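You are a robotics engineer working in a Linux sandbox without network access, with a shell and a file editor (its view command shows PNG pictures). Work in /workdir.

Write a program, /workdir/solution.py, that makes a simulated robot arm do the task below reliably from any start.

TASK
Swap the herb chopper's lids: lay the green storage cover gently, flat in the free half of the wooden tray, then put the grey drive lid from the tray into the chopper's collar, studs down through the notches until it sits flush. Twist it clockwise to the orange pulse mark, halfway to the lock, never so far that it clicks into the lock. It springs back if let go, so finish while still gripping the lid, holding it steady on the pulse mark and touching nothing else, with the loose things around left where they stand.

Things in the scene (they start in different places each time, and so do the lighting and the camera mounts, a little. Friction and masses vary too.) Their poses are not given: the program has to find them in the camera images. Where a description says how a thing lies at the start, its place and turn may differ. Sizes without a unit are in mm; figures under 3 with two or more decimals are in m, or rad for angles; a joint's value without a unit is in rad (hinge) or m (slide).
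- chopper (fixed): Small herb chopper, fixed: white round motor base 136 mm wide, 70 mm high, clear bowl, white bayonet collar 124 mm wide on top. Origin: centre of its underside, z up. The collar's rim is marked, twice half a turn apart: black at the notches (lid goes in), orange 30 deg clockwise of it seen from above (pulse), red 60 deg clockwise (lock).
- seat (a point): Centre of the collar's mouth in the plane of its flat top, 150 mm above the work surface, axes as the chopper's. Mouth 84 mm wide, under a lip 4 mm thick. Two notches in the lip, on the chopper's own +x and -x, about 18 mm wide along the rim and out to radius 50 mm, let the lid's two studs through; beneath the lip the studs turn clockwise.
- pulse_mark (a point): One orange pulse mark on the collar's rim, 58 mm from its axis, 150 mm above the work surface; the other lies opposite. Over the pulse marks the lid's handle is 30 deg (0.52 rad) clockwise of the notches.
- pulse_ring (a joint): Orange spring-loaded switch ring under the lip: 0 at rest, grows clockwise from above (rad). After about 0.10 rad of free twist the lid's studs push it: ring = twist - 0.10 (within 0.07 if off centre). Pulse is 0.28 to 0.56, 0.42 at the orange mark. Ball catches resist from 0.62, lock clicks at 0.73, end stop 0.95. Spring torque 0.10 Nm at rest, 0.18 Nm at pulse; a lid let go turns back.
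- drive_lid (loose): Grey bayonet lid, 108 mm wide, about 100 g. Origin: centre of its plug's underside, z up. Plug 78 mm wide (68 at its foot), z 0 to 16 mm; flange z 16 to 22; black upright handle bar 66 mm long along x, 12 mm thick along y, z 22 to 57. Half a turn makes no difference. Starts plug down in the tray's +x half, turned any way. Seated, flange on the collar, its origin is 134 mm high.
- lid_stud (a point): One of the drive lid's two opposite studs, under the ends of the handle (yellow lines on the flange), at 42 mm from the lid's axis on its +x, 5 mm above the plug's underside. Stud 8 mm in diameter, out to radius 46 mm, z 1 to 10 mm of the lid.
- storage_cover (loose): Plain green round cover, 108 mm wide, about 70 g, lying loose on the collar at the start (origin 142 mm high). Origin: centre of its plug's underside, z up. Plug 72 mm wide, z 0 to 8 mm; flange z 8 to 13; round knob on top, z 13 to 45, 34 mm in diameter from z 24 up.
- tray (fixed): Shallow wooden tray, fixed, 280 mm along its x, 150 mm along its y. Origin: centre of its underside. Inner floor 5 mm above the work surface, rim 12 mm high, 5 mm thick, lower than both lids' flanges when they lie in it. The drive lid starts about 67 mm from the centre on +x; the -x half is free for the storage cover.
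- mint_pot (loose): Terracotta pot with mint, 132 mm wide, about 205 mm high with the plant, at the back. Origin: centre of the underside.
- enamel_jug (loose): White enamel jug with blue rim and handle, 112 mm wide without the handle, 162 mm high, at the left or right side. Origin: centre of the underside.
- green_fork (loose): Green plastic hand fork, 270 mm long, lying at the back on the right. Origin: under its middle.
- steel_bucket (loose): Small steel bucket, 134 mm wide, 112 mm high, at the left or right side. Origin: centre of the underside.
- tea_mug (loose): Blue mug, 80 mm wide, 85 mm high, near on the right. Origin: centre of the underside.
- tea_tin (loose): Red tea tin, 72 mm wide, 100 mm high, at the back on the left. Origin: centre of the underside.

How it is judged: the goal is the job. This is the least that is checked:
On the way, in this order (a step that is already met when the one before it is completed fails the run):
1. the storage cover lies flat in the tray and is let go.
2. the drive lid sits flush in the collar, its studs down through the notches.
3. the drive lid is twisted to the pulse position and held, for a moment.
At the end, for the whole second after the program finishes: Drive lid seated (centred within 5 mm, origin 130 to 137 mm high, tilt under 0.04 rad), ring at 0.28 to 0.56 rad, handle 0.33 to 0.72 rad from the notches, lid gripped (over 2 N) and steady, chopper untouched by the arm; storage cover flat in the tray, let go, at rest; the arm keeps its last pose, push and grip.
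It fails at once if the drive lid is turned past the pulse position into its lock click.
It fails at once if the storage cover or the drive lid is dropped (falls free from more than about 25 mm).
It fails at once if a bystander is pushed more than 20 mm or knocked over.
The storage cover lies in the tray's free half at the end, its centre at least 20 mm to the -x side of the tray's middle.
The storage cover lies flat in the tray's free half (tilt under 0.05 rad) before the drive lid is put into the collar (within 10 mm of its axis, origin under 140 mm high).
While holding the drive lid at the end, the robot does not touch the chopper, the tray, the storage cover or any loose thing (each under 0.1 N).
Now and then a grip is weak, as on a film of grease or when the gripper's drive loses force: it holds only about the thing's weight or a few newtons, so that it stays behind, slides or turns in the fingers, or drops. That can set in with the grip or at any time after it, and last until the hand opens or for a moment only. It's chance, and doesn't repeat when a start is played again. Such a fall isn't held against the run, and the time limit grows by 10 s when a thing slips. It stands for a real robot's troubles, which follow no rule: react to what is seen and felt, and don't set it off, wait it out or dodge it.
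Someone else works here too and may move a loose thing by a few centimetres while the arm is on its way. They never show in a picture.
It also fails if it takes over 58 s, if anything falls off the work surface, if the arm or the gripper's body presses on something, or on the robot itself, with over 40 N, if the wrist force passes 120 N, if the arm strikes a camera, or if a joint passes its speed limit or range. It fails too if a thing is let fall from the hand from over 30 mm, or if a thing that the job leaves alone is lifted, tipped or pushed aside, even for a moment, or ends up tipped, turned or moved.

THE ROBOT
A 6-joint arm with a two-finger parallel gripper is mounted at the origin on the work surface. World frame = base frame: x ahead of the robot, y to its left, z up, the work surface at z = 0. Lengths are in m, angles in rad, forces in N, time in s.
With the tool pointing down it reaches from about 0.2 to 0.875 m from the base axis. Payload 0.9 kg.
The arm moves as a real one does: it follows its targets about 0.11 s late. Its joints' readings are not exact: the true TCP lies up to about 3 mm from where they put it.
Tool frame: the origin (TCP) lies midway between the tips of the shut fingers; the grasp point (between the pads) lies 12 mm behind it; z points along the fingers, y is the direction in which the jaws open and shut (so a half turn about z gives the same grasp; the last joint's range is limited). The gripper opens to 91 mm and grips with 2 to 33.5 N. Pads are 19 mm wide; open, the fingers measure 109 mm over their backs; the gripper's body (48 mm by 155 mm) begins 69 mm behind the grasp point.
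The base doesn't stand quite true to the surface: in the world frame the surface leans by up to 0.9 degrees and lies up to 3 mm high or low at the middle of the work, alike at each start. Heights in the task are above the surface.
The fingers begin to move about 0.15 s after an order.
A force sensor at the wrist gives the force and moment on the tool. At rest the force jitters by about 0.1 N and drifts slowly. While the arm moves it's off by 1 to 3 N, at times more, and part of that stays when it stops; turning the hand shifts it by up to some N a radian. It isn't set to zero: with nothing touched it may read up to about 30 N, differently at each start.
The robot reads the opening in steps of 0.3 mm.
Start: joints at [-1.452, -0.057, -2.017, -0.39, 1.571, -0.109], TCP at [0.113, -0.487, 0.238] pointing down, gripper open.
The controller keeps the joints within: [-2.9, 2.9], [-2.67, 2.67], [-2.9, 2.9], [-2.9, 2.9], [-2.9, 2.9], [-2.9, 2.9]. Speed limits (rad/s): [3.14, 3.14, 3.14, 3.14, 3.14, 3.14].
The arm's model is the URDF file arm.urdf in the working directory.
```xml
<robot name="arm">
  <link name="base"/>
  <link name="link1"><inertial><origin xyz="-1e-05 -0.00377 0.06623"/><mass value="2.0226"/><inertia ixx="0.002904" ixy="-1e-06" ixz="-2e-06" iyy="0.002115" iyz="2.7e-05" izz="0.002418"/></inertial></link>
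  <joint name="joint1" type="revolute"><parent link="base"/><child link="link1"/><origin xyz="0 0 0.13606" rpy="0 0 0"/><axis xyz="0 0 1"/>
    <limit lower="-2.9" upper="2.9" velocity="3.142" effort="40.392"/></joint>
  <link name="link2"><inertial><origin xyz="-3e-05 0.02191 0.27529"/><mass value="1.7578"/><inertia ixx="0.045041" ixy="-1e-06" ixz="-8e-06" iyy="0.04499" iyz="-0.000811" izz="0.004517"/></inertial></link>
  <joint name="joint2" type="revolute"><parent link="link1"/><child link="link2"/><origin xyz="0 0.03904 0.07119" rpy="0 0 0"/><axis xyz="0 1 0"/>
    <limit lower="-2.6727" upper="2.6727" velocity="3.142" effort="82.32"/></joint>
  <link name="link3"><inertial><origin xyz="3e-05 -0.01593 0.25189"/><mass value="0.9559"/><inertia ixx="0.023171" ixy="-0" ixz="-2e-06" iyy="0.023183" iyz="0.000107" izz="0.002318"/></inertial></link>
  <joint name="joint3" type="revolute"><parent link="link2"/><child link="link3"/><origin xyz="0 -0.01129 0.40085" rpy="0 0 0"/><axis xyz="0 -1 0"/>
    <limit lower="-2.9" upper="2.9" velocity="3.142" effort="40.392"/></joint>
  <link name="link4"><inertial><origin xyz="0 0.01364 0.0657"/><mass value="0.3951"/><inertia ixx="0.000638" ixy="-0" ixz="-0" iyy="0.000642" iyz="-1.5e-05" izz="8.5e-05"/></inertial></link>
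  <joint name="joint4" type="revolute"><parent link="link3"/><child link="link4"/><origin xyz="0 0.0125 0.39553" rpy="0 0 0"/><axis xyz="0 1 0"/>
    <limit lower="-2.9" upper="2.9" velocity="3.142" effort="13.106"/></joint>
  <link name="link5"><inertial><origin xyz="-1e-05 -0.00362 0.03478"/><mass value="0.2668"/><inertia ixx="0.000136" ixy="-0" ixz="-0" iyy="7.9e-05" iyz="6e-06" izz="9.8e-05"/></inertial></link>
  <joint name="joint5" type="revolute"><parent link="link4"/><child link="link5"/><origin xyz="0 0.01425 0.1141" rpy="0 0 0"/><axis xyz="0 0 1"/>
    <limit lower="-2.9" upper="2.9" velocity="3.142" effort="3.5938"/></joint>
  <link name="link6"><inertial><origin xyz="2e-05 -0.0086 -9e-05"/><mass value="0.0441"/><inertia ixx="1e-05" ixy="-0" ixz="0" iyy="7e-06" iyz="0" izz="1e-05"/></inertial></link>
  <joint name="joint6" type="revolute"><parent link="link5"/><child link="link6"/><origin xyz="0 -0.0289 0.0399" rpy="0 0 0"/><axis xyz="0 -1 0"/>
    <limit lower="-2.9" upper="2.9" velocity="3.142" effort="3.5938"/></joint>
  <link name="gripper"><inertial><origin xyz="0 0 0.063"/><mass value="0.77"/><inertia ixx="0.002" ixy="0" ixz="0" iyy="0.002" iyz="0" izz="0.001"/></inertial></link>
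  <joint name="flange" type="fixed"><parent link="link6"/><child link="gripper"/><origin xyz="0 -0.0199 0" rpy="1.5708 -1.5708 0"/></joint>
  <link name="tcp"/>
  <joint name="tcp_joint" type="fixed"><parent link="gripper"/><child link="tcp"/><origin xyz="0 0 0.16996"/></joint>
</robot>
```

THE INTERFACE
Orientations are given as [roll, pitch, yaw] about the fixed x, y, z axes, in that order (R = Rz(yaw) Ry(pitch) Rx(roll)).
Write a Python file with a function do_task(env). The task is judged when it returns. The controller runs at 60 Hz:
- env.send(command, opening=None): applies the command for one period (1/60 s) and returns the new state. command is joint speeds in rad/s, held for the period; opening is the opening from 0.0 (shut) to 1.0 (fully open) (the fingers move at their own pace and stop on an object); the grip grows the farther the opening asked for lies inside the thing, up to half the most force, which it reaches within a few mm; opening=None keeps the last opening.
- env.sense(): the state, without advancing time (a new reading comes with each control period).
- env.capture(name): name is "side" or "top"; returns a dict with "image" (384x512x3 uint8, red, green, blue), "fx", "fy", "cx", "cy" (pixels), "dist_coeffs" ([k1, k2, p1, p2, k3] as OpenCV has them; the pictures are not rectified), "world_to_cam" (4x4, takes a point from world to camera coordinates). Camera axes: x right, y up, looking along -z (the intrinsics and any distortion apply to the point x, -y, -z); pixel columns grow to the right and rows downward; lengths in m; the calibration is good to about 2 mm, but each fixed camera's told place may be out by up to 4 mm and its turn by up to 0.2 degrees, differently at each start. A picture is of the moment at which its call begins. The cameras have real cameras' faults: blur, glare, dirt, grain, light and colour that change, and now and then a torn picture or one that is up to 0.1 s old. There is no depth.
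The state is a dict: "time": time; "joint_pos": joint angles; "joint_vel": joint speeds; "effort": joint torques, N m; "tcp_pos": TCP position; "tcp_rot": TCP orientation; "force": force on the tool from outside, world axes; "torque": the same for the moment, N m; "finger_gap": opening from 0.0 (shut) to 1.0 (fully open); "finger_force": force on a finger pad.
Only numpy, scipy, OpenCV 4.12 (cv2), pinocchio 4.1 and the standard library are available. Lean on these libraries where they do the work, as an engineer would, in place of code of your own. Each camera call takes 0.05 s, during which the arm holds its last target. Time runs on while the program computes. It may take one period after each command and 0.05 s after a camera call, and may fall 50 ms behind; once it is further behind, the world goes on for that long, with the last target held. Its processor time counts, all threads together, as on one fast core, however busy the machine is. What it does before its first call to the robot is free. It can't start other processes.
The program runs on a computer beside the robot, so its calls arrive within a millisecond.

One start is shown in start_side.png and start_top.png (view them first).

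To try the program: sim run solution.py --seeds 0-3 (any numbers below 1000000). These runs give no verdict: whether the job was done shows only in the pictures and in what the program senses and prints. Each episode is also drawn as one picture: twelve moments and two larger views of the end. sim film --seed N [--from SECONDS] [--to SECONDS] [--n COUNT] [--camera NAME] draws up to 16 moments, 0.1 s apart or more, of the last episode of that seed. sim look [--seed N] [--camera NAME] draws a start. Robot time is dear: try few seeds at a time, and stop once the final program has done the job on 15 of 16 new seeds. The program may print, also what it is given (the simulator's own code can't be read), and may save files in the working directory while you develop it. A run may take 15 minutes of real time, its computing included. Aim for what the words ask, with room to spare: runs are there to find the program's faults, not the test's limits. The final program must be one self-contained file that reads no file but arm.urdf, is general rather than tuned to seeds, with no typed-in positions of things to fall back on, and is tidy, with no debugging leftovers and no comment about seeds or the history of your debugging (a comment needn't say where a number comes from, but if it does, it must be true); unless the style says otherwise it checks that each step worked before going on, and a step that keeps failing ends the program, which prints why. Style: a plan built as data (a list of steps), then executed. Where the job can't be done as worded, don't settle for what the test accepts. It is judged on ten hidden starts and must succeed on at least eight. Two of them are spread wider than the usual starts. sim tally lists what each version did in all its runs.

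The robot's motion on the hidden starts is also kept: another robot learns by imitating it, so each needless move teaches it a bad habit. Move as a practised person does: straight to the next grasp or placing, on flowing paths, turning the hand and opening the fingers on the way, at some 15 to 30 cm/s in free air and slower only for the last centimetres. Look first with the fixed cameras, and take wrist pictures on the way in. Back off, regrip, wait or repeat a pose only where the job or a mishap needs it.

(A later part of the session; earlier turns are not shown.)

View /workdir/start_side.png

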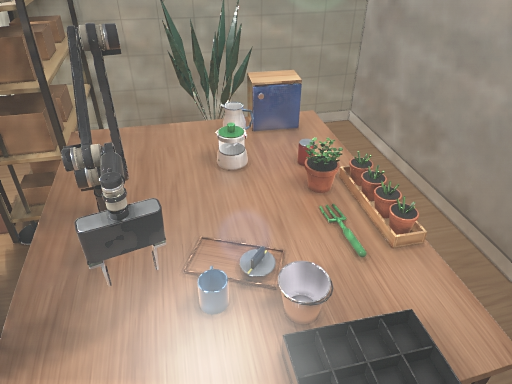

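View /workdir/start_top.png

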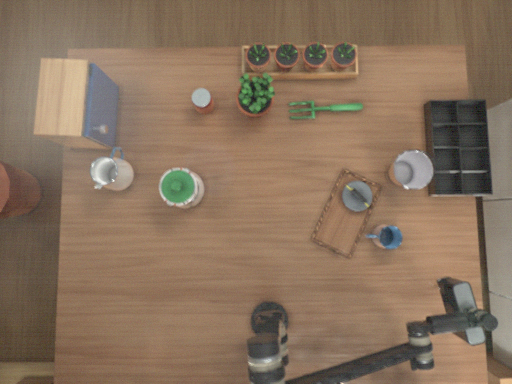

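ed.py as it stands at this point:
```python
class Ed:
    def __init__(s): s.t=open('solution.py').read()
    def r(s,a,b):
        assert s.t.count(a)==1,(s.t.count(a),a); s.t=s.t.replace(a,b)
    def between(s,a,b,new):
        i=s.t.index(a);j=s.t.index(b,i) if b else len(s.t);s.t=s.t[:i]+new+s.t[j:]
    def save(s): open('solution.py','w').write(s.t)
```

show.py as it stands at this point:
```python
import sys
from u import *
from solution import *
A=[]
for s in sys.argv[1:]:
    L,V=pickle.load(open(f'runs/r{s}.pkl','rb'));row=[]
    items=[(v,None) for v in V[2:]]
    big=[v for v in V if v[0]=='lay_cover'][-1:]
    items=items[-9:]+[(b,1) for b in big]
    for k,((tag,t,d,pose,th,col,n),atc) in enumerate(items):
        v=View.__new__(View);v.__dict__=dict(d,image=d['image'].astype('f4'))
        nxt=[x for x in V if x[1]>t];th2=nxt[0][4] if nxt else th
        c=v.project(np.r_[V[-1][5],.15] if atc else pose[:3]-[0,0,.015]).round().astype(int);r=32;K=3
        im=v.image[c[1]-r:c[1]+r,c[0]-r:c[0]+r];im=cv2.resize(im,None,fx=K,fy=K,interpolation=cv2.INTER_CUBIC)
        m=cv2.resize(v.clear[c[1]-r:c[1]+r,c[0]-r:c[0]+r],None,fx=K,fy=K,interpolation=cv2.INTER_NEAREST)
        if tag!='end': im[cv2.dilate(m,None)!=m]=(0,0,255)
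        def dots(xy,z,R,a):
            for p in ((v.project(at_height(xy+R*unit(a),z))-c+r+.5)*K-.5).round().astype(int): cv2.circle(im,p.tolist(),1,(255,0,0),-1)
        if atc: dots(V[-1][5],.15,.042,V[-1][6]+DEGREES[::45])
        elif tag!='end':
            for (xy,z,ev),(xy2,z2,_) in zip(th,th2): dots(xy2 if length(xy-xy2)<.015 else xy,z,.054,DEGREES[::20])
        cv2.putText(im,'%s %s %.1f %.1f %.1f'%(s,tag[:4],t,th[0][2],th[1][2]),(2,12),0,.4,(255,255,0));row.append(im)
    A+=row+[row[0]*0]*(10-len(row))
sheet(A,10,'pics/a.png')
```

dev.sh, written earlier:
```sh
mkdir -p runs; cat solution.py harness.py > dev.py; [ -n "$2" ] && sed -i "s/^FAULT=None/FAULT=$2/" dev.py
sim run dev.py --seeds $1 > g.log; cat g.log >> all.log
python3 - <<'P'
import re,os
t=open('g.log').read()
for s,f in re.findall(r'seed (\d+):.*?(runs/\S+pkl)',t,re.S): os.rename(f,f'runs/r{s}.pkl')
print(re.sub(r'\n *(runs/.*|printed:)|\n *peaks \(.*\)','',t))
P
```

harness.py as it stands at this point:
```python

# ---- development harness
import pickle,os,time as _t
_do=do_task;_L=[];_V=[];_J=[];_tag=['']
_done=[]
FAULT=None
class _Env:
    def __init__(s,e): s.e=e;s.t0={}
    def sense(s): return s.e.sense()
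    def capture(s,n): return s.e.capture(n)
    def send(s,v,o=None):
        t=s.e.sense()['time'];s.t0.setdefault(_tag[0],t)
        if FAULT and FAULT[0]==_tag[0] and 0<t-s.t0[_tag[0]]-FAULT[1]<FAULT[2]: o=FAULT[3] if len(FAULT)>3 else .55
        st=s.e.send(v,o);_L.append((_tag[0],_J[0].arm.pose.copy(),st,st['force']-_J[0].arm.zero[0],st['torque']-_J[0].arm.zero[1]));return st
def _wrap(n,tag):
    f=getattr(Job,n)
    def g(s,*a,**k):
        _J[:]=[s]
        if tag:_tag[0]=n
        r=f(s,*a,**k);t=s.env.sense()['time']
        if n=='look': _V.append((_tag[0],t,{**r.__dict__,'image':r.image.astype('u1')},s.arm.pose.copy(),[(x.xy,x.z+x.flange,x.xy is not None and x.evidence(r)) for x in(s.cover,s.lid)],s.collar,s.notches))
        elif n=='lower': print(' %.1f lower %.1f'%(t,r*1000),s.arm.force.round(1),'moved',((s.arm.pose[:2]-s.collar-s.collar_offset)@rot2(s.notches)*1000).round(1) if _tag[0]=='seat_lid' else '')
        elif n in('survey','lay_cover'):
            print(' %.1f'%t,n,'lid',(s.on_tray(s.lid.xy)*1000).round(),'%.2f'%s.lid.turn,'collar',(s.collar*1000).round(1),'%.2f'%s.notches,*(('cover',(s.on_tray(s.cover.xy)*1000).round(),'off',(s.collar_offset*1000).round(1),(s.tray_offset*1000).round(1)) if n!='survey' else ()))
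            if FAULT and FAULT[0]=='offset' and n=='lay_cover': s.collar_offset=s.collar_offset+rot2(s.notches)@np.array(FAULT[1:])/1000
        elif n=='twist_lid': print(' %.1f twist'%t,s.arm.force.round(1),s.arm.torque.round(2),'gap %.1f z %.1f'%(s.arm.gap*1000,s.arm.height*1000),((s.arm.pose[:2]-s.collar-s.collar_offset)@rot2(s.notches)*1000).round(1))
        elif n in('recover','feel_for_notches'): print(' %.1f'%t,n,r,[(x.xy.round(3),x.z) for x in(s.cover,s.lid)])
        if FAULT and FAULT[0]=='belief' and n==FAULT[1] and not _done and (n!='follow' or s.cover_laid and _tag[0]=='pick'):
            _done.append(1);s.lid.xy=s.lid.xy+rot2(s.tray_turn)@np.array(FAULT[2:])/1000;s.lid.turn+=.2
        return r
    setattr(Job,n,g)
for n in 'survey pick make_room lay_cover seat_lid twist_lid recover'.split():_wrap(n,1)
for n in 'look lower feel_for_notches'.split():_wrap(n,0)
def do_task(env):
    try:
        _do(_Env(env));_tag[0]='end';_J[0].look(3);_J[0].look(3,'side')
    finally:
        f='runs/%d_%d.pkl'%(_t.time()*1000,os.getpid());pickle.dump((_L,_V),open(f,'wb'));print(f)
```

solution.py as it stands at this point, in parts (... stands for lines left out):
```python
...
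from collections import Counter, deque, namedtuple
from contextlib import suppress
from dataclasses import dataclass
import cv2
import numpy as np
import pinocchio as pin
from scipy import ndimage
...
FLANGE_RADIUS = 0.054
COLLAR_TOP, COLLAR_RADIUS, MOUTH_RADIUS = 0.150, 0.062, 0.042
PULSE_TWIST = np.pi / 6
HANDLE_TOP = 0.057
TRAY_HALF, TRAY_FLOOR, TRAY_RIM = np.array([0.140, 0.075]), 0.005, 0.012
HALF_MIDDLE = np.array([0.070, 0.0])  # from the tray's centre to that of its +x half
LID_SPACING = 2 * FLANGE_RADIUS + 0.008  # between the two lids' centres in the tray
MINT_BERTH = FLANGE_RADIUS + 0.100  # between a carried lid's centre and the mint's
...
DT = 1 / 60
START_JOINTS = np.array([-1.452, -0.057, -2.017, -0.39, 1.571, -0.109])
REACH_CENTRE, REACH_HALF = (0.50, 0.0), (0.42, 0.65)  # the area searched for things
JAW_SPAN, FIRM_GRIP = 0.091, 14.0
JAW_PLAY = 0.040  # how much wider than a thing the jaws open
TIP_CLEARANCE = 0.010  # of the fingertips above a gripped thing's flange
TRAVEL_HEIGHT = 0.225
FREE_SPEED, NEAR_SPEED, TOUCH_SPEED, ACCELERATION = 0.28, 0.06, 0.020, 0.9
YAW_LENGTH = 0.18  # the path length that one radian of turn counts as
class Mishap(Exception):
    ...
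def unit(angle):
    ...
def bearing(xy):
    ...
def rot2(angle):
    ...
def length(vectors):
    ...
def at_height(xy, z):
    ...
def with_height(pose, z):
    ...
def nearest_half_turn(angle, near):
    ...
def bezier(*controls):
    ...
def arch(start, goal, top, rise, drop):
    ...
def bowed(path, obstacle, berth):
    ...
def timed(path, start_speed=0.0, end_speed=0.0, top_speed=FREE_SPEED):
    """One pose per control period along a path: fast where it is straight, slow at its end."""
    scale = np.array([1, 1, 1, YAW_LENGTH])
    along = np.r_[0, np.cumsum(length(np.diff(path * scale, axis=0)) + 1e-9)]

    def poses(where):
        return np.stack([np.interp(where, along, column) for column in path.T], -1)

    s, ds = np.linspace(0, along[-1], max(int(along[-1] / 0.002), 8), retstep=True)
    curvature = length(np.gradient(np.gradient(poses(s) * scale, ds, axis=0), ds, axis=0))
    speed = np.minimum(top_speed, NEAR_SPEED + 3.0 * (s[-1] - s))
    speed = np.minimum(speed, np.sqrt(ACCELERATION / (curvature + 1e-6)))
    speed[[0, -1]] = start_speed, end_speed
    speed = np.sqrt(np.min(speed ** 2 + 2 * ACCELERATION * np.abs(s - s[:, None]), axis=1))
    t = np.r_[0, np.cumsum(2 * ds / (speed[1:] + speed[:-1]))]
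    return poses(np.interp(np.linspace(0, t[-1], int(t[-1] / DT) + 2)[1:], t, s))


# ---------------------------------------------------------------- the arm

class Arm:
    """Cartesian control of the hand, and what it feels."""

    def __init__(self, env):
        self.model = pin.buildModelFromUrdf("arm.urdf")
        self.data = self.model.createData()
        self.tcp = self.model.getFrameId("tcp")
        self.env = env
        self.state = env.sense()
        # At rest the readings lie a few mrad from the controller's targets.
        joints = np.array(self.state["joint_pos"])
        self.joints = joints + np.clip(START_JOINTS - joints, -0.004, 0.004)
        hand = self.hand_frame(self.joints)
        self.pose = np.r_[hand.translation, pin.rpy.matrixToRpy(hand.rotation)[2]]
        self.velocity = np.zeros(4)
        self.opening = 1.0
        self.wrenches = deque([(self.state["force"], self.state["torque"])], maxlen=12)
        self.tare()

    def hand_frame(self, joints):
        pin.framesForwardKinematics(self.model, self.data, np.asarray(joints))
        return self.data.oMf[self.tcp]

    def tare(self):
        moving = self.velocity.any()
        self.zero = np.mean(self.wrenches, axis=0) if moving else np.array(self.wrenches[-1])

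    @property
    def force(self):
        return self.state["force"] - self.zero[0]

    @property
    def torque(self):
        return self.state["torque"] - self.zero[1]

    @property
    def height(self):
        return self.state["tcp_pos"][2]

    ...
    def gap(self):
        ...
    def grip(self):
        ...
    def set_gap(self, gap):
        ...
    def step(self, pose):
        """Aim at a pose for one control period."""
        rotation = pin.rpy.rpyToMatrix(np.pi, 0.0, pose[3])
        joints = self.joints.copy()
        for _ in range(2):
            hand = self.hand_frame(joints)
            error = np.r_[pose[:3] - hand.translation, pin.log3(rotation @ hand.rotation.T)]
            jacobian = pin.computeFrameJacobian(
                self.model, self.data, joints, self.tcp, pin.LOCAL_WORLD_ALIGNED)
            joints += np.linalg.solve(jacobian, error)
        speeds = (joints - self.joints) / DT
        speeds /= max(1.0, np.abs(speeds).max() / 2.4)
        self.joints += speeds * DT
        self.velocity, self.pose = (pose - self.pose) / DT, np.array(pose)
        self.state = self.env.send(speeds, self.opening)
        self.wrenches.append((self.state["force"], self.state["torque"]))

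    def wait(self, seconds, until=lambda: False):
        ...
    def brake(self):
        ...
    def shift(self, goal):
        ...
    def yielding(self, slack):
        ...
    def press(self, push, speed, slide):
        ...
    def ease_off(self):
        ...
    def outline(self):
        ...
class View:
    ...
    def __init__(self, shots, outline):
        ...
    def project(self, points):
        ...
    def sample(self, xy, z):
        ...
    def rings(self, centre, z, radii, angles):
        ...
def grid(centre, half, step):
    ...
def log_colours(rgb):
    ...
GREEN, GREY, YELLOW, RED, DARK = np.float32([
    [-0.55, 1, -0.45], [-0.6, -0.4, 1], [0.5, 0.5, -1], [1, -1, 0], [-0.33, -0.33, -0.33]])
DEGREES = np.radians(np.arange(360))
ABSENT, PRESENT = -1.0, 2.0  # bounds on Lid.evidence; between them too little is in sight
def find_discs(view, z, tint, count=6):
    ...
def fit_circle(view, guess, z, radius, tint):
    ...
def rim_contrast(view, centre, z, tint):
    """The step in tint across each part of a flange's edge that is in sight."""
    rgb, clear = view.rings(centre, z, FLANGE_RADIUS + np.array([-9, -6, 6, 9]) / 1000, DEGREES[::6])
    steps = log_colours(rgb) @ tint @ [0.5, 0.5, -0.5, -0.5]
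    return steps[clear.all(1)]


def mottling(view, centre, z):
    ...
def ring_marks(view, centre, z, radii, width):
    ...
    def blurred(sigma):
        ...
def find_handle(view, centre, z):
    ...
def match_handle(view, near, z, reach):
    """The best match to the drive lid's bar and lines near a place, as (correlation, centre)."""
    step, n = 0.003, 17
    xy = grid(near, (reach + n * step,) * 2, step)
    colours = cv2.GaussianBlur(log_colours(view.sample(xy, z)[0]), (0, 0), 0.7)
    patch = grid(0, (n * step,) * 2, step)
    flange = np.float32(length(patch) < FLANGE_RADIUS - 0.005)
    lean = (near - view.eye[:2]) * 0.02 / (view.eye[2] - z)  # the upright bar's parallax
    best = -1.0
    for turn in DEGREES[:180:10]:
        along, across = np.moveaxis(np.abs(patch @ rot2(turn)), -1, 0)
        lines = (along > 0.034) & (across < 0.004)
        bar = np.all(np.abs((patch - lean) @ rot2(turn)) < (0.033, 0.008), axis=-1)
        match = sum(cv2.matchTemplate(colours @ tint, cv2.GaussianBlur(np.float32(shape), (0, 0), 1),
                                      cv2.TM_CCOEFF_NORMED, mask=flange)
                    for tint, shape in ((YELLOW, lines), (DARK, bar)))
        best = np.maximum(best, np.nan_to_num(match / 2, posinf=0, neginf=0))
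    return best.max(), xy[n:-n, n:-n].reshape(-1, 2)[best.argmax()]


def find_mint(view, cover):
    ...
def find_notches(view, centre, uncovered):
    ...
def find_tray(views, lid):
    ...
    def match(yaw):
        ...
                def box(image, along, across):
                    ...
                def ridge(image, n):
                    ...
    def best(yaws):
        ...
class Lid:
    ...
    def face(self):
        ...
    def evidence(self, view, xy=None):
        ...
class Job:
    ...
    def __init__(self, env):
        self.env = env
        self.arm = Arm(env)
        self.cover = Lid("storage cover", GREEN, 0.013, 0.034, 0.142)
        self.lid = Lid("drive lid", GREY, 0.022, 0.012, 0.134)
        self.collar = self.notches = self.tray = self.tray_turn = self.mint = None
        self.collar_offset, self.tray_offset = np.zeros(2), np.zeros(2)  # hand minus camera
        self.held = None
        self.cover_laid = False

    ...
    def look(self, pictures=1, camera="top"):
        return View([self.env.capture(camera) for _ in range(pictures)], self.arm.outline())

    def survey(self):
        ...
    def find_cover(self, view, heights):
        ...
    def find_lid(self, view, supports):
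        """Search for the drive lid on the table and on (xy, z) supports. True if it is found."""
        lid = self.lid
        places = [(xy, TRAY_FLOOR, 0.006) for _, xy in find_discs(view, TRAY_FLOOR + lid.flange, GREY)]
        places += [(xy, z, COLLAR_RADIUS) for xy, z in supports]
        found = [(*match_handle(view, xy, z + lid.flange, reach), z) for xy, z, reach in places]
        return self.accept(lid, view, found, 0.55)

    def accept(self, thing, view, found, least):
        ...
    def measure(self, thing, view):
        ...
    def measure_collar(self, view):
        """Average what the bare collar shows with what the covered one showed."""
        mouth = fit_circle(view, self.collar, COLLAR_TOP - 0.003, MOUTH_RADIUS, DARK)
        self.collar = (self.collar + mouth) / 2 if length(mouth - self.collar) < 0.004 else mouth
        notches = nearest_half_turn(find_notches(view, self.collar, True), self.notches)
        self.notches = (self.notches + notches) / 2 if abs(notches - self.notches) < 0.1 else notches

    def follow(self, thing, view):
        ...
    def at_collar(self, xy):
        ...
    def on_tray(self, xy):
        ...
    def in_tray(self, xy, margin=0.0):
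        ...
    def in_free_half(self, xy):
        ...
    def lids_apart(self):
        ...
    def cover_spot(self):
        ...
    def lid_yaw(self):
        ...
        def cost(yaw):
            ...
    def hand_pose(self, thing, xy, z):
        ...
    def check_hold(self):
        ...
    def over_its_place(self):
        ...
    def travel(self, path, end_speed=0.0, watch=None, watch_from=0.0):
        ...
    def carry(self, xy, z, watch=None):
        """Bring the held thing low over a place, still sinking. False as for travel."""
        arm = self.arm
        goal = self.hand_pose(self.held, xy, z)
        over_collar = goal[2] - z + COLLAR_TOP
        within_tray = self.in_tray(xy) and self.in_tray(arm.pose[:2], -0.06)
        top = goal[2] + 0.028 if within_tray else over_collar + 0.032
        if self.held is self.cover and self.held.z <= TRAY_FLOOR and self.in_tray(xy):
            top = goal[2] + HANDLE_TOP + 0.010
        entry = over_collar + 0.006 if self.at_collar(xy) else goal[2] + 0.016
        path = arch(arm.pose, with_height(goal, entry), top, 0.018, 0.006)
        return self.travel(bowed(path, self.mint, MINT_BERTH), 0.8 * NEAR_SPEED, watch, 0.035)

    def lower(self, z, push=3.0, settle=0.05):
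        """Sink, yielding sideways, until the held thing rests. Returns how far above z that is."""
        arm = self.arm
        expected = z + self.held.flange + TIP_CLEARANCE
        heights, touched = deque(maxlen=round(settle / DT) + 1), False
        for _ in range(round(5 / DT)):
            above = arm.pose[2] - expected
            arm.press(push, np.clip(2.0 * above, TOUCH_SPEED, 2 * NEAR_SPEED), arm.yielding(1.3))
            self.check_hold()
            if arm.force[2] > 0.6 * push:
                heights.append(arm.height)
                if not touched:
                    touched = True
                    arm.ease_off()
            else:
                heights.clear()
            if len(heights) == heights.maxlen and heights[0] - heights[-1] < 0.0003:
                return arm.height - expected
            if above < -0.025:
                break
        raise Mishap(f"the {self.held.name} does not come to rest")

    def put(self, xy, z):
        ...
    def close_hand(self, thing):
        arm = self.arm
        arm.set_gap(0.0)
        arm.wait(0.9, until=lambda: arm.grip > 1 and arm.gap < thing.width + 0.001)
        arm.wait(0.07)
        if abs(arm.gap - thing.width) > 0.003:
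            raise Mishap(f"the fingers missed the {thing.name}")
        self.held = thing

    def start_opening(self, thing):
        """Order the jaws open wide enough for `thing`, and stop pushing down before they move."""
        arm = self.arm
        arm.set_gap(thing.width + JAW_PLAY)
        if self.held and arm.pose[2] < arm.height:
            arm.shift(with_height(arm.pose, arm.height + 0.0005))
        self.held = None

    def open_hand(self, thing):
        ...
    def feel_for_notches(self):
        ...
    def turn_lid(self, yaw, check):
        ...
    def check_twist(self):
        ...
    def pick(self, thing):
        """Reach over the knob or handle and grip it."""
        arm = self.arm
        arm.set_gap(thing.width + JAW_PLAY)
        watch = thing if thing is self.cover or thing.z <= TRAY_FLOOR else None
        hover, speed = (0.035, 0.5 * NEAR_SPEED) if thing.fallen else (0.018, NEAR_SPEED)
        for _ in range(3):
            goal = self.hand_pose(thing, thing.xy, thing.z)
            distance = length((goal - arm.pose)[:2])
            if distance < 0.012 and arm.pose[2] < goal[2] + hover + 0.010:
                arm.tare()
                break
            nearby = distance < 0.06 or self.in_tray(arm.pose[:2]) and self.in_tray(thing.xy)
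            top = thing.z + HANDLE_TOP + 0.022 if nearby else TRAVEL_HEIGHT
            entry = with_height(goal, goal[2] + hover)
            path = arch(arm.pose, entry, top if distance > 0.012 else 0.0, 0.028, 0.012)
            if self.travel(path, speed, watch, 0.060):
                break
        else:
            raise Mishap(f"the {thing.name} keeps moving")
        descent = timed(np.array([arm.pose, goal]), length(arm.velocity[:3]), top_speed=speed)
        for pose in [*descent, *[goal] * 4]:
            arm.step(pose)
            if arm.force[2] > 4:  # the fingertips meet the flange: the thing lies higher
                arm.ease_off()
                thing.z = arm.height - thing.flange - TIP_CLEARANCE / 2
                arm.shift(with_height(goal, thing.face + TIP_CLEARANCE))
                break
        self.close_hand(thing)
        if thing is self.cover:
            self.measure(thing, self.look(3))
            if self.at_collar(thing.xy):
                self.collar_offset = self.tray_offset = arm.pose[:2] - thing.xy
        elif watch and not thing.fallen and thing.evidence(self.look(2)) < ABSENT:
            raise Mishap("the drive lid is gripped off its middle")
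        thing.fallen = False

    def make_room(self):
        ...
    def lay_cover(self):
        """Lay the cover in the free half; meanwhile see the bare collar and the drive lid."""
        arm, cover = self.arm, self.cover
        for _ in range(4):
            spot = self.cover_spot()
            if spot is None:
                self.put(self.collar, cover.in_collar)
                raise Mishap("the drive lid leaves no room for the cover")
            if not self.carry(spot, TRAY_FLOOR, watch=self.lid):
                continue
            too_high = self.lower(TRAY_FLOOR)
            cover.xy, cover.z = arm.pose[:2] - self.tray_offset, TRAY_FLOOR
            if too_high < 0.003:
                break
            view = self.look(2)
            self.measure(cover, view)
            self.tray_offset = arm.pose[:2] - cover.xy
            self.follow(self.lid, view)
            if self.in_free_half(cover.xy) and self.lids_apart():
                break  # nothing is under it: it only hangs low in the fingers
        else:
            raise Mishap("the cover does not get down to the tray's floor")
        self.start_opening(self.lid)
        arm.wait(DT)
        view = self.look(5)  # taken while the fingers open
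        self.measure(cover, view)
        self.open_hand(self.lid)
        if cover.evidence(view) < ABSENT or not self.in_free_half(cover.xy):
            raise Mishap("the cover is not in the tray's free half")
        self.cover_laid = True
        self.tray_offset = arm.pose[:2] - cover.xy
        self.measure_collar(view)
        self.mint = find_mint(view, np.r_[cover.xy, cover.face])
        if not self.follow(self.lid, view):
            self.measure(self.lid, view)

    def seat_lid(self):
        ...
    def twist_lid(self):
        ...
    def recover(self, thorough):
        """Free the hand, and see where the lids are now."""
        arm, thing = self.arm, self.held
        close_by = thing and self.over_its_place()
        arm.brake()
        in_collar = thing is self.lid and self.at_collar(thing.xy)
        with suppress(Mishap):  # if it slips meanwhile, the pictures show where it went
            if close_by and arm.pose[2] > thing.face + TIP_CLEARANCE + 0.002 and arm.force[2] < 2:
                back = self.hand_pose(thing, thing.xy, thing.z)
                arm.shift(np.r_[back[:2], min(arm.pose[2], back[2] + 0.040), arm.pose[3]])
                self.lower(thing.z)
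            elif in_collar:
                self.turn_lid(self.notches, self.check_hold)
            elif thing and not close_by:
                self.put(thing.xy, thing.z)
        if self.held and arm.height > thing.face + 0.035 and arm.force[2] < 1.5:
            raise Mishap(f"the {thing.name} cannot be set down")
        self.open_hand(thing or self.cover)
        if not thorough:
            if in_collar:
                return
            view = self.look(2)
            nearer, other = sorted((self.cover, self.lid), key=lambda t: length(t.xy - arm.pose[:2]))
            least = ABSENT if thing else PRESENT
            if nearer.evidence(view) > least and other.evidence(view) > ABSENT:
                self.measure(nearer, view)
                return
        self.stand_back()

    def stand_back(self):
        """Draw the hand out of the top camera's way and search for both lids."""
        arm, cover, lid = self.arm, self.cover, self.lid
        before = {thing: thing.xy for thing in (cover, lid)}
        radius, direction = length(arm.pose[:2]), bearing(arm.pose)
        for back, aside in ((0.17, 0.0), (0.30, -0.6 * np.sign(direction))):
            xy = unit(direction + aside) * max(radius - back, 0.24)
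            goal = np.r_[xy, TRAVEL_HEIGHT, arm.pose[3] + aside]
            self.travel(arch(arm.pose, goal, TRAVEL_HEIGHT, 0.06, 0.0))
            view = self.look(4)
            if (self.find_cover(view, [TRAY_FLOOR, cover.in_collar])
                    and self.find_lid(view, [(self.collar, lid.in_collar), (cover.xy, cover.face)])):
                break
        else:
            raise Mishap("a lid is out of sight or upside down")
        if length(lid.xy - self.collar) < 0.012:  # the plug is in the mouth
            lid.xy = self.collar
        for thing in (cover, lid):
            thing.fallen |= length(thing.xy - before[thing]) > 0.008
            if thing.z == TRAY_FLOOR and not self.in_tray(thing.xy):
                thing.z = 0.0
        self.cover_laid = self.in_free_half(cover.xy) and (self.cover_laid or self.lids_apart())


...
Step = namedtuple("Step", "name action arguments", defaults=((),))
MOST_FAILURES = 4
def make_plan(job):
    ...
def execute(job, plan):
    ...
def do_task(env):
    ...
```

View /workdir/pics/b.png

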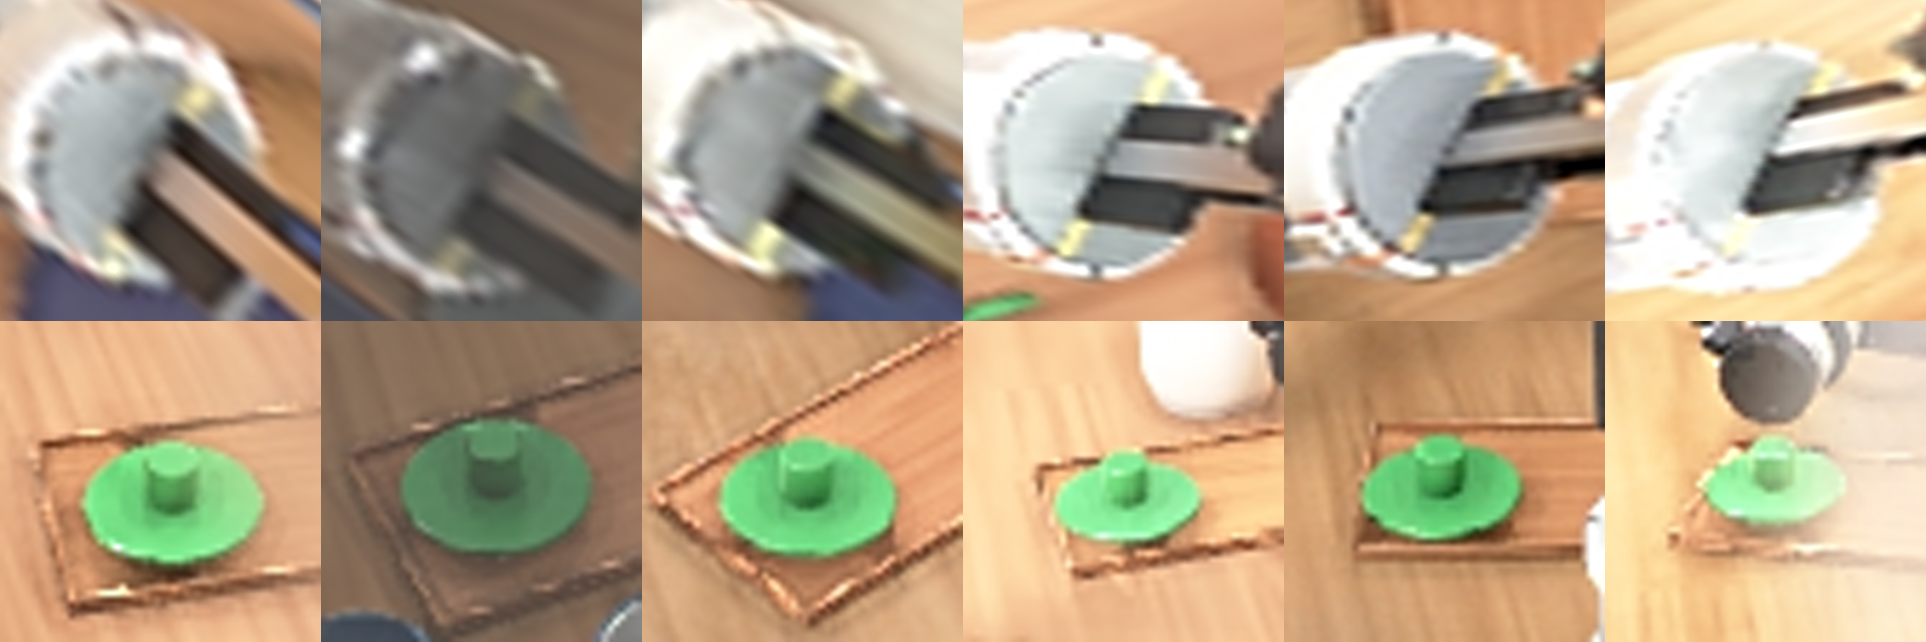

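```bash
cd /workdir; python3 - <<'E'
from ed import *
e=Ed()
e.r('self.wrenches = deque([(self.state["force"], self.state["torque"])], maxlen=12)','self.recent_forces = deque([self.state["force"]], maxlen=12)')
e.between('    def tare(self)','    @property\n    def height','''    def tare(self):
        """Zero the force; the noisier reading of a moving arm is averaged."""
        readings = self.recent_forces if self.velocity.any() else [self.state["force"]]
        self.zero = np.mean(readings, axis=0)

    @property
    def force(self):
        return self.state["force"] - self.zero

''')
e.r('self.wrenches.append((self.state["force"], self.state["torque"]))','self.recent_forces.append(self.state["force"])')
e.r('''        self.held = None
        self.cover_laid = False''','''        self.held = None
        self.aloft = False  # the held thing rests on nothing
        self.cover_laid = False''')
e.r('''        return self.travel(bowed(''','''        self.aloft = True
        return self.travel(bowed(''')
e.r('''                return arm.height - expected''','''                self.aloft = False
                return arm.height - expected''')
e.r('''        self.held = thing

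''','''        self.held, self.aloft = thing, False

''')
e.r('''        thing.fallen = False

''','''        if arm.grip < FIRM_GRIP:
            raise Mishap(f"the grip on the {thing.name} is weak")
        thing.fallen = False

''')
e.r('''        return View([self.env.capture(camera) for _ in range(pictures)], self.arm.outline())''','''        view = View([self.env.capture(camera) for _ in range(pictures)], self.arm.outline())
        self.arm.state = self.env.sense()
        return view''')
e.between('        close_by = thing and','        self.open_hand(thing or self.cover)','''        close_by = thing and self.over_its_place()
        in_collar = thing is self.lid and self.at_collar(thing.xy)
        arm.brake()
        with suppress(Mishap):  # if it slips meanwhile, the pictures show where it went
            if close_by and self.aloft:
                back = self.hand_pose(thing, thing.xy, thing.z)
                arm.shift(np.r_[back[:2], min(arm.pose[2], back[2] + 0.040), arm.pose[3]])
                self.lower(thing.z, push=4.0)
            elif thing and self.aloft:
                self.put(thing.xy, thing.z)
            elif in_collar:
                self.turn_lid(self.notches, self.check_hold)
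        if self.held and self.aloft:
            raise Mishap(f"the {thing.name} cannot be set down")
''')
e.r('''            elif in_collar:
                self.turn_lid(self.notches, self.check_hold)''','''            elif in_collar and thing.turn == self.notches:  # undo the twist
                self.turn_lid(self.notches, self.check_hold)''')
e.r('''            too_high = self.lower(TRAY_FLOOR)
            cover.xy, cover.z = arm.pose[:2] - self.tray_offset, TRAY_FLOOR
            if too_high < 0.003:
''','''            on_floor = self.lower(TRAY_FLOOR) < 0.003 or self.lower(TRAY_FLOOR, push=5.0) < 0.003
            cover.xy, cover.z = arm.pose[:2] - self.tray_offset, TRAY_FLOOR
            if on_floor:
''')
e.r('''    rgb, clear = view.rings(centre, z, FLANGE_RADIUS + np.array([-9, -6, 6, 9]) / 1000, DEGREES[::6])''','''    radii = FLANGE_RADIUS + np.array([-0.009, -0.006, 0.006, 0.009])
    rgb, clear = view.rings(centre, z, radii, DEGREES[::6])''')
e.between('        match = sum(cv2.matchTemplate(colours','        best = np.maximum','''        lines, bar = (cv2.GaussianBlur(np.float32(shape), (0, 0), 1) for shape in (lines, bar))
        match = sum(cv2.matchTemplate(colours @ tint, shape, cv2.TM_CCOEFF_NORMED, mask=flange)
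                    for tint, shape in ((YELLOW, lines), (DARK, bar)))
''')
e.r('''        places = [(xy, TRAY_FLOOR, 0.006) for _, xy in find_discs(view, TRAY_FLOOR + lid.flange, GREY)]''','''        discs = find_discs(view, TRAY_FLOOR + lid.flange, GREY)
        places = [(xy, TRAY_FLOOR, 0.006) for _, xy in discs]''')
e.r('''        self.notches = (self.notches + notches) / 2 if abs(notches - self.notches) < 0.1 else notches''','''        agreed = abs(notches - self.notches) < 0.1
        self.notches = (self.notches + notches) / 2 if agreed else notches''')
e.r('''sorted((self.cover, self.lid), key=lambda t: length(t.xy - arm.pose[:2]))''','''sorted((self.cover, self.lid),
                                   key=lambda each: length(each.xy - arm.pose[:2]))''')
e.r('''            if (self.find_cover(view, [TRAY_FLOOR, cover.in_collar])
                    and self.find_lid(view, [(self.collar, lid.in_collar), (cover.xy, cover.face)])):''','''            heights = [TRAY_FLOOR, cover.in_collar]
            if self.find_cover(view, heights) and self.find_lid(
                    view, [(self.collar, lid.in_collar), (cover.xy, cover.face)]):''')
e.save()
E
awk 'length>100' solution.py; sim run solution.py --seeds 5000-5003 | sed 's/peaks (.*)//' | tee f1.log
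```

```text
seed 5000: ran (25.77 s, 0.4 s of it while the program computed)
  : {'wrist_N': 21.43, 'joint_speed': 0.34}
  printed:
    'grip the storage cover' failed: the grip on the storage cover is weak.
    'seat the drive lid' failed: the hand stops 14 mm too high.
    'twist to the pulse mark' failed: the drive lid is not held firmly.
    Done: holding the drive lid on the pulse mark.
seed 5001: ran (18.57 s, 0.4 s of it while the program computed)
  : {'wrist_N': 7.0, 'joint_speed': 0.28}
  printed:
    Done: holding the drive lid on the pulse mark.
seed 5002: ran (16.75 s, 0.38 s of it while the program computed)
  : {'wrist_N': 7.84, 'joint_speed': 0.31}
  printed:
    Done: holding the drive lid on the pulse mark.
seed 5003: ran (26.41 s, 0.39 s of it while the program computed)
  : {'wrist_N': 7.05, 'joint_speed': 0.27}
  printed:
    Done: holding the drive lid on the pulse mark.
seed 5000 drawn, picture: /workdir/pics/film_75_5000.png
seed 5001 drawn, picture: /workdir/pics/film_75_5001.png
seed 5002 drawn, picture: /workdir/pics/film_75_5002.png
seed 5003 drawn, picture: /workdir/pics/film_75_5003.png
4 run
```

View /workdir/pics/film_75_5000.png

```bash
cd /workdir; sim film --seed 5000 --from 11 --to 24 --n 12 --camera side; cp pics/part_*_5000.png pics/p5000.png
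sed -i "s/arm.zero\[0\],st\['torque'\]-_J\[0\].arm.zero\[1\]/arm.zero,st['torque']/; s/s.arm.torque.round(2),//" harness.py; bash dev.sh 5000; python3 show.py 5000
```

View /workdir/pics/p5000.png

View /workdir/pics/a.png

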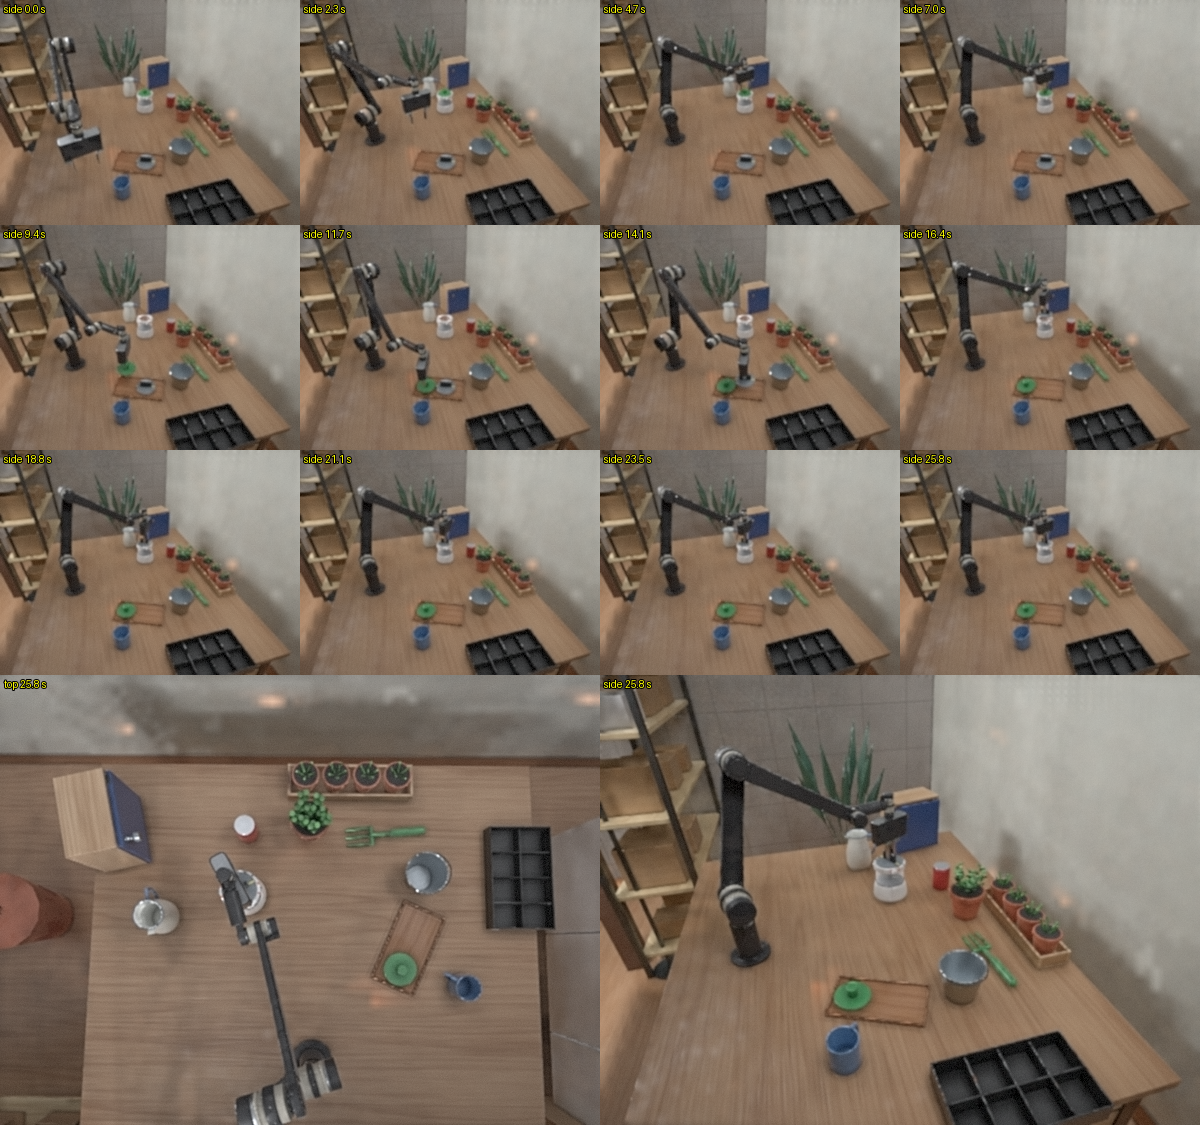

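```text
picture: /workdir/pics/part_1_5000.png
seed 5000: ran (22.15 s, 0.38 s of it while the program computed): {'wrist_N': 24.93, 'joint_speed': 0.34}
     0.8 survey lid [36. -2.] 2.81 collar [542.8 230.2] -1.13
    'lay the cover in the tray' failed: the hand ran into something.
     6.1 lower -0.4 [-5.6 -2.   4.9] moved 
     6.6 recover None [(array([0.541, 0.234]), 0.142), (array([ 0.402, -0.335]), 0.005)]
     11.6 lower -1.5 [-0.3  1.2  5.8] moved 
     12.0 lay_cover lid [36. -2.] 2.81 collar [542.  231.3] -0.56 cover [-79.   2.] off [-0.2 -3.7] [-5.7 -3. ]
     17.6 lower 15.6 [-1.2 -0.8  3.4] moved [-1.  -1.3]
     17.9 feel_for_notches True [(array([ 0.299, -0.286]), 0.005), (array([0.542, 0.231]), 0.134)]
     19.0 lower 0.3 [-1.9 -1.1  6.9] moved [-4.4 -7.1]
     20.6 twist [2.9 0.3 6.1] gap 11.9 z 166.3 [-4.4 -7.1]
    Done: holding the drive lid on the pulse mark.
seed 5000 drawn, picture: /workdir/pics/film_76_5000.png
1 run
```

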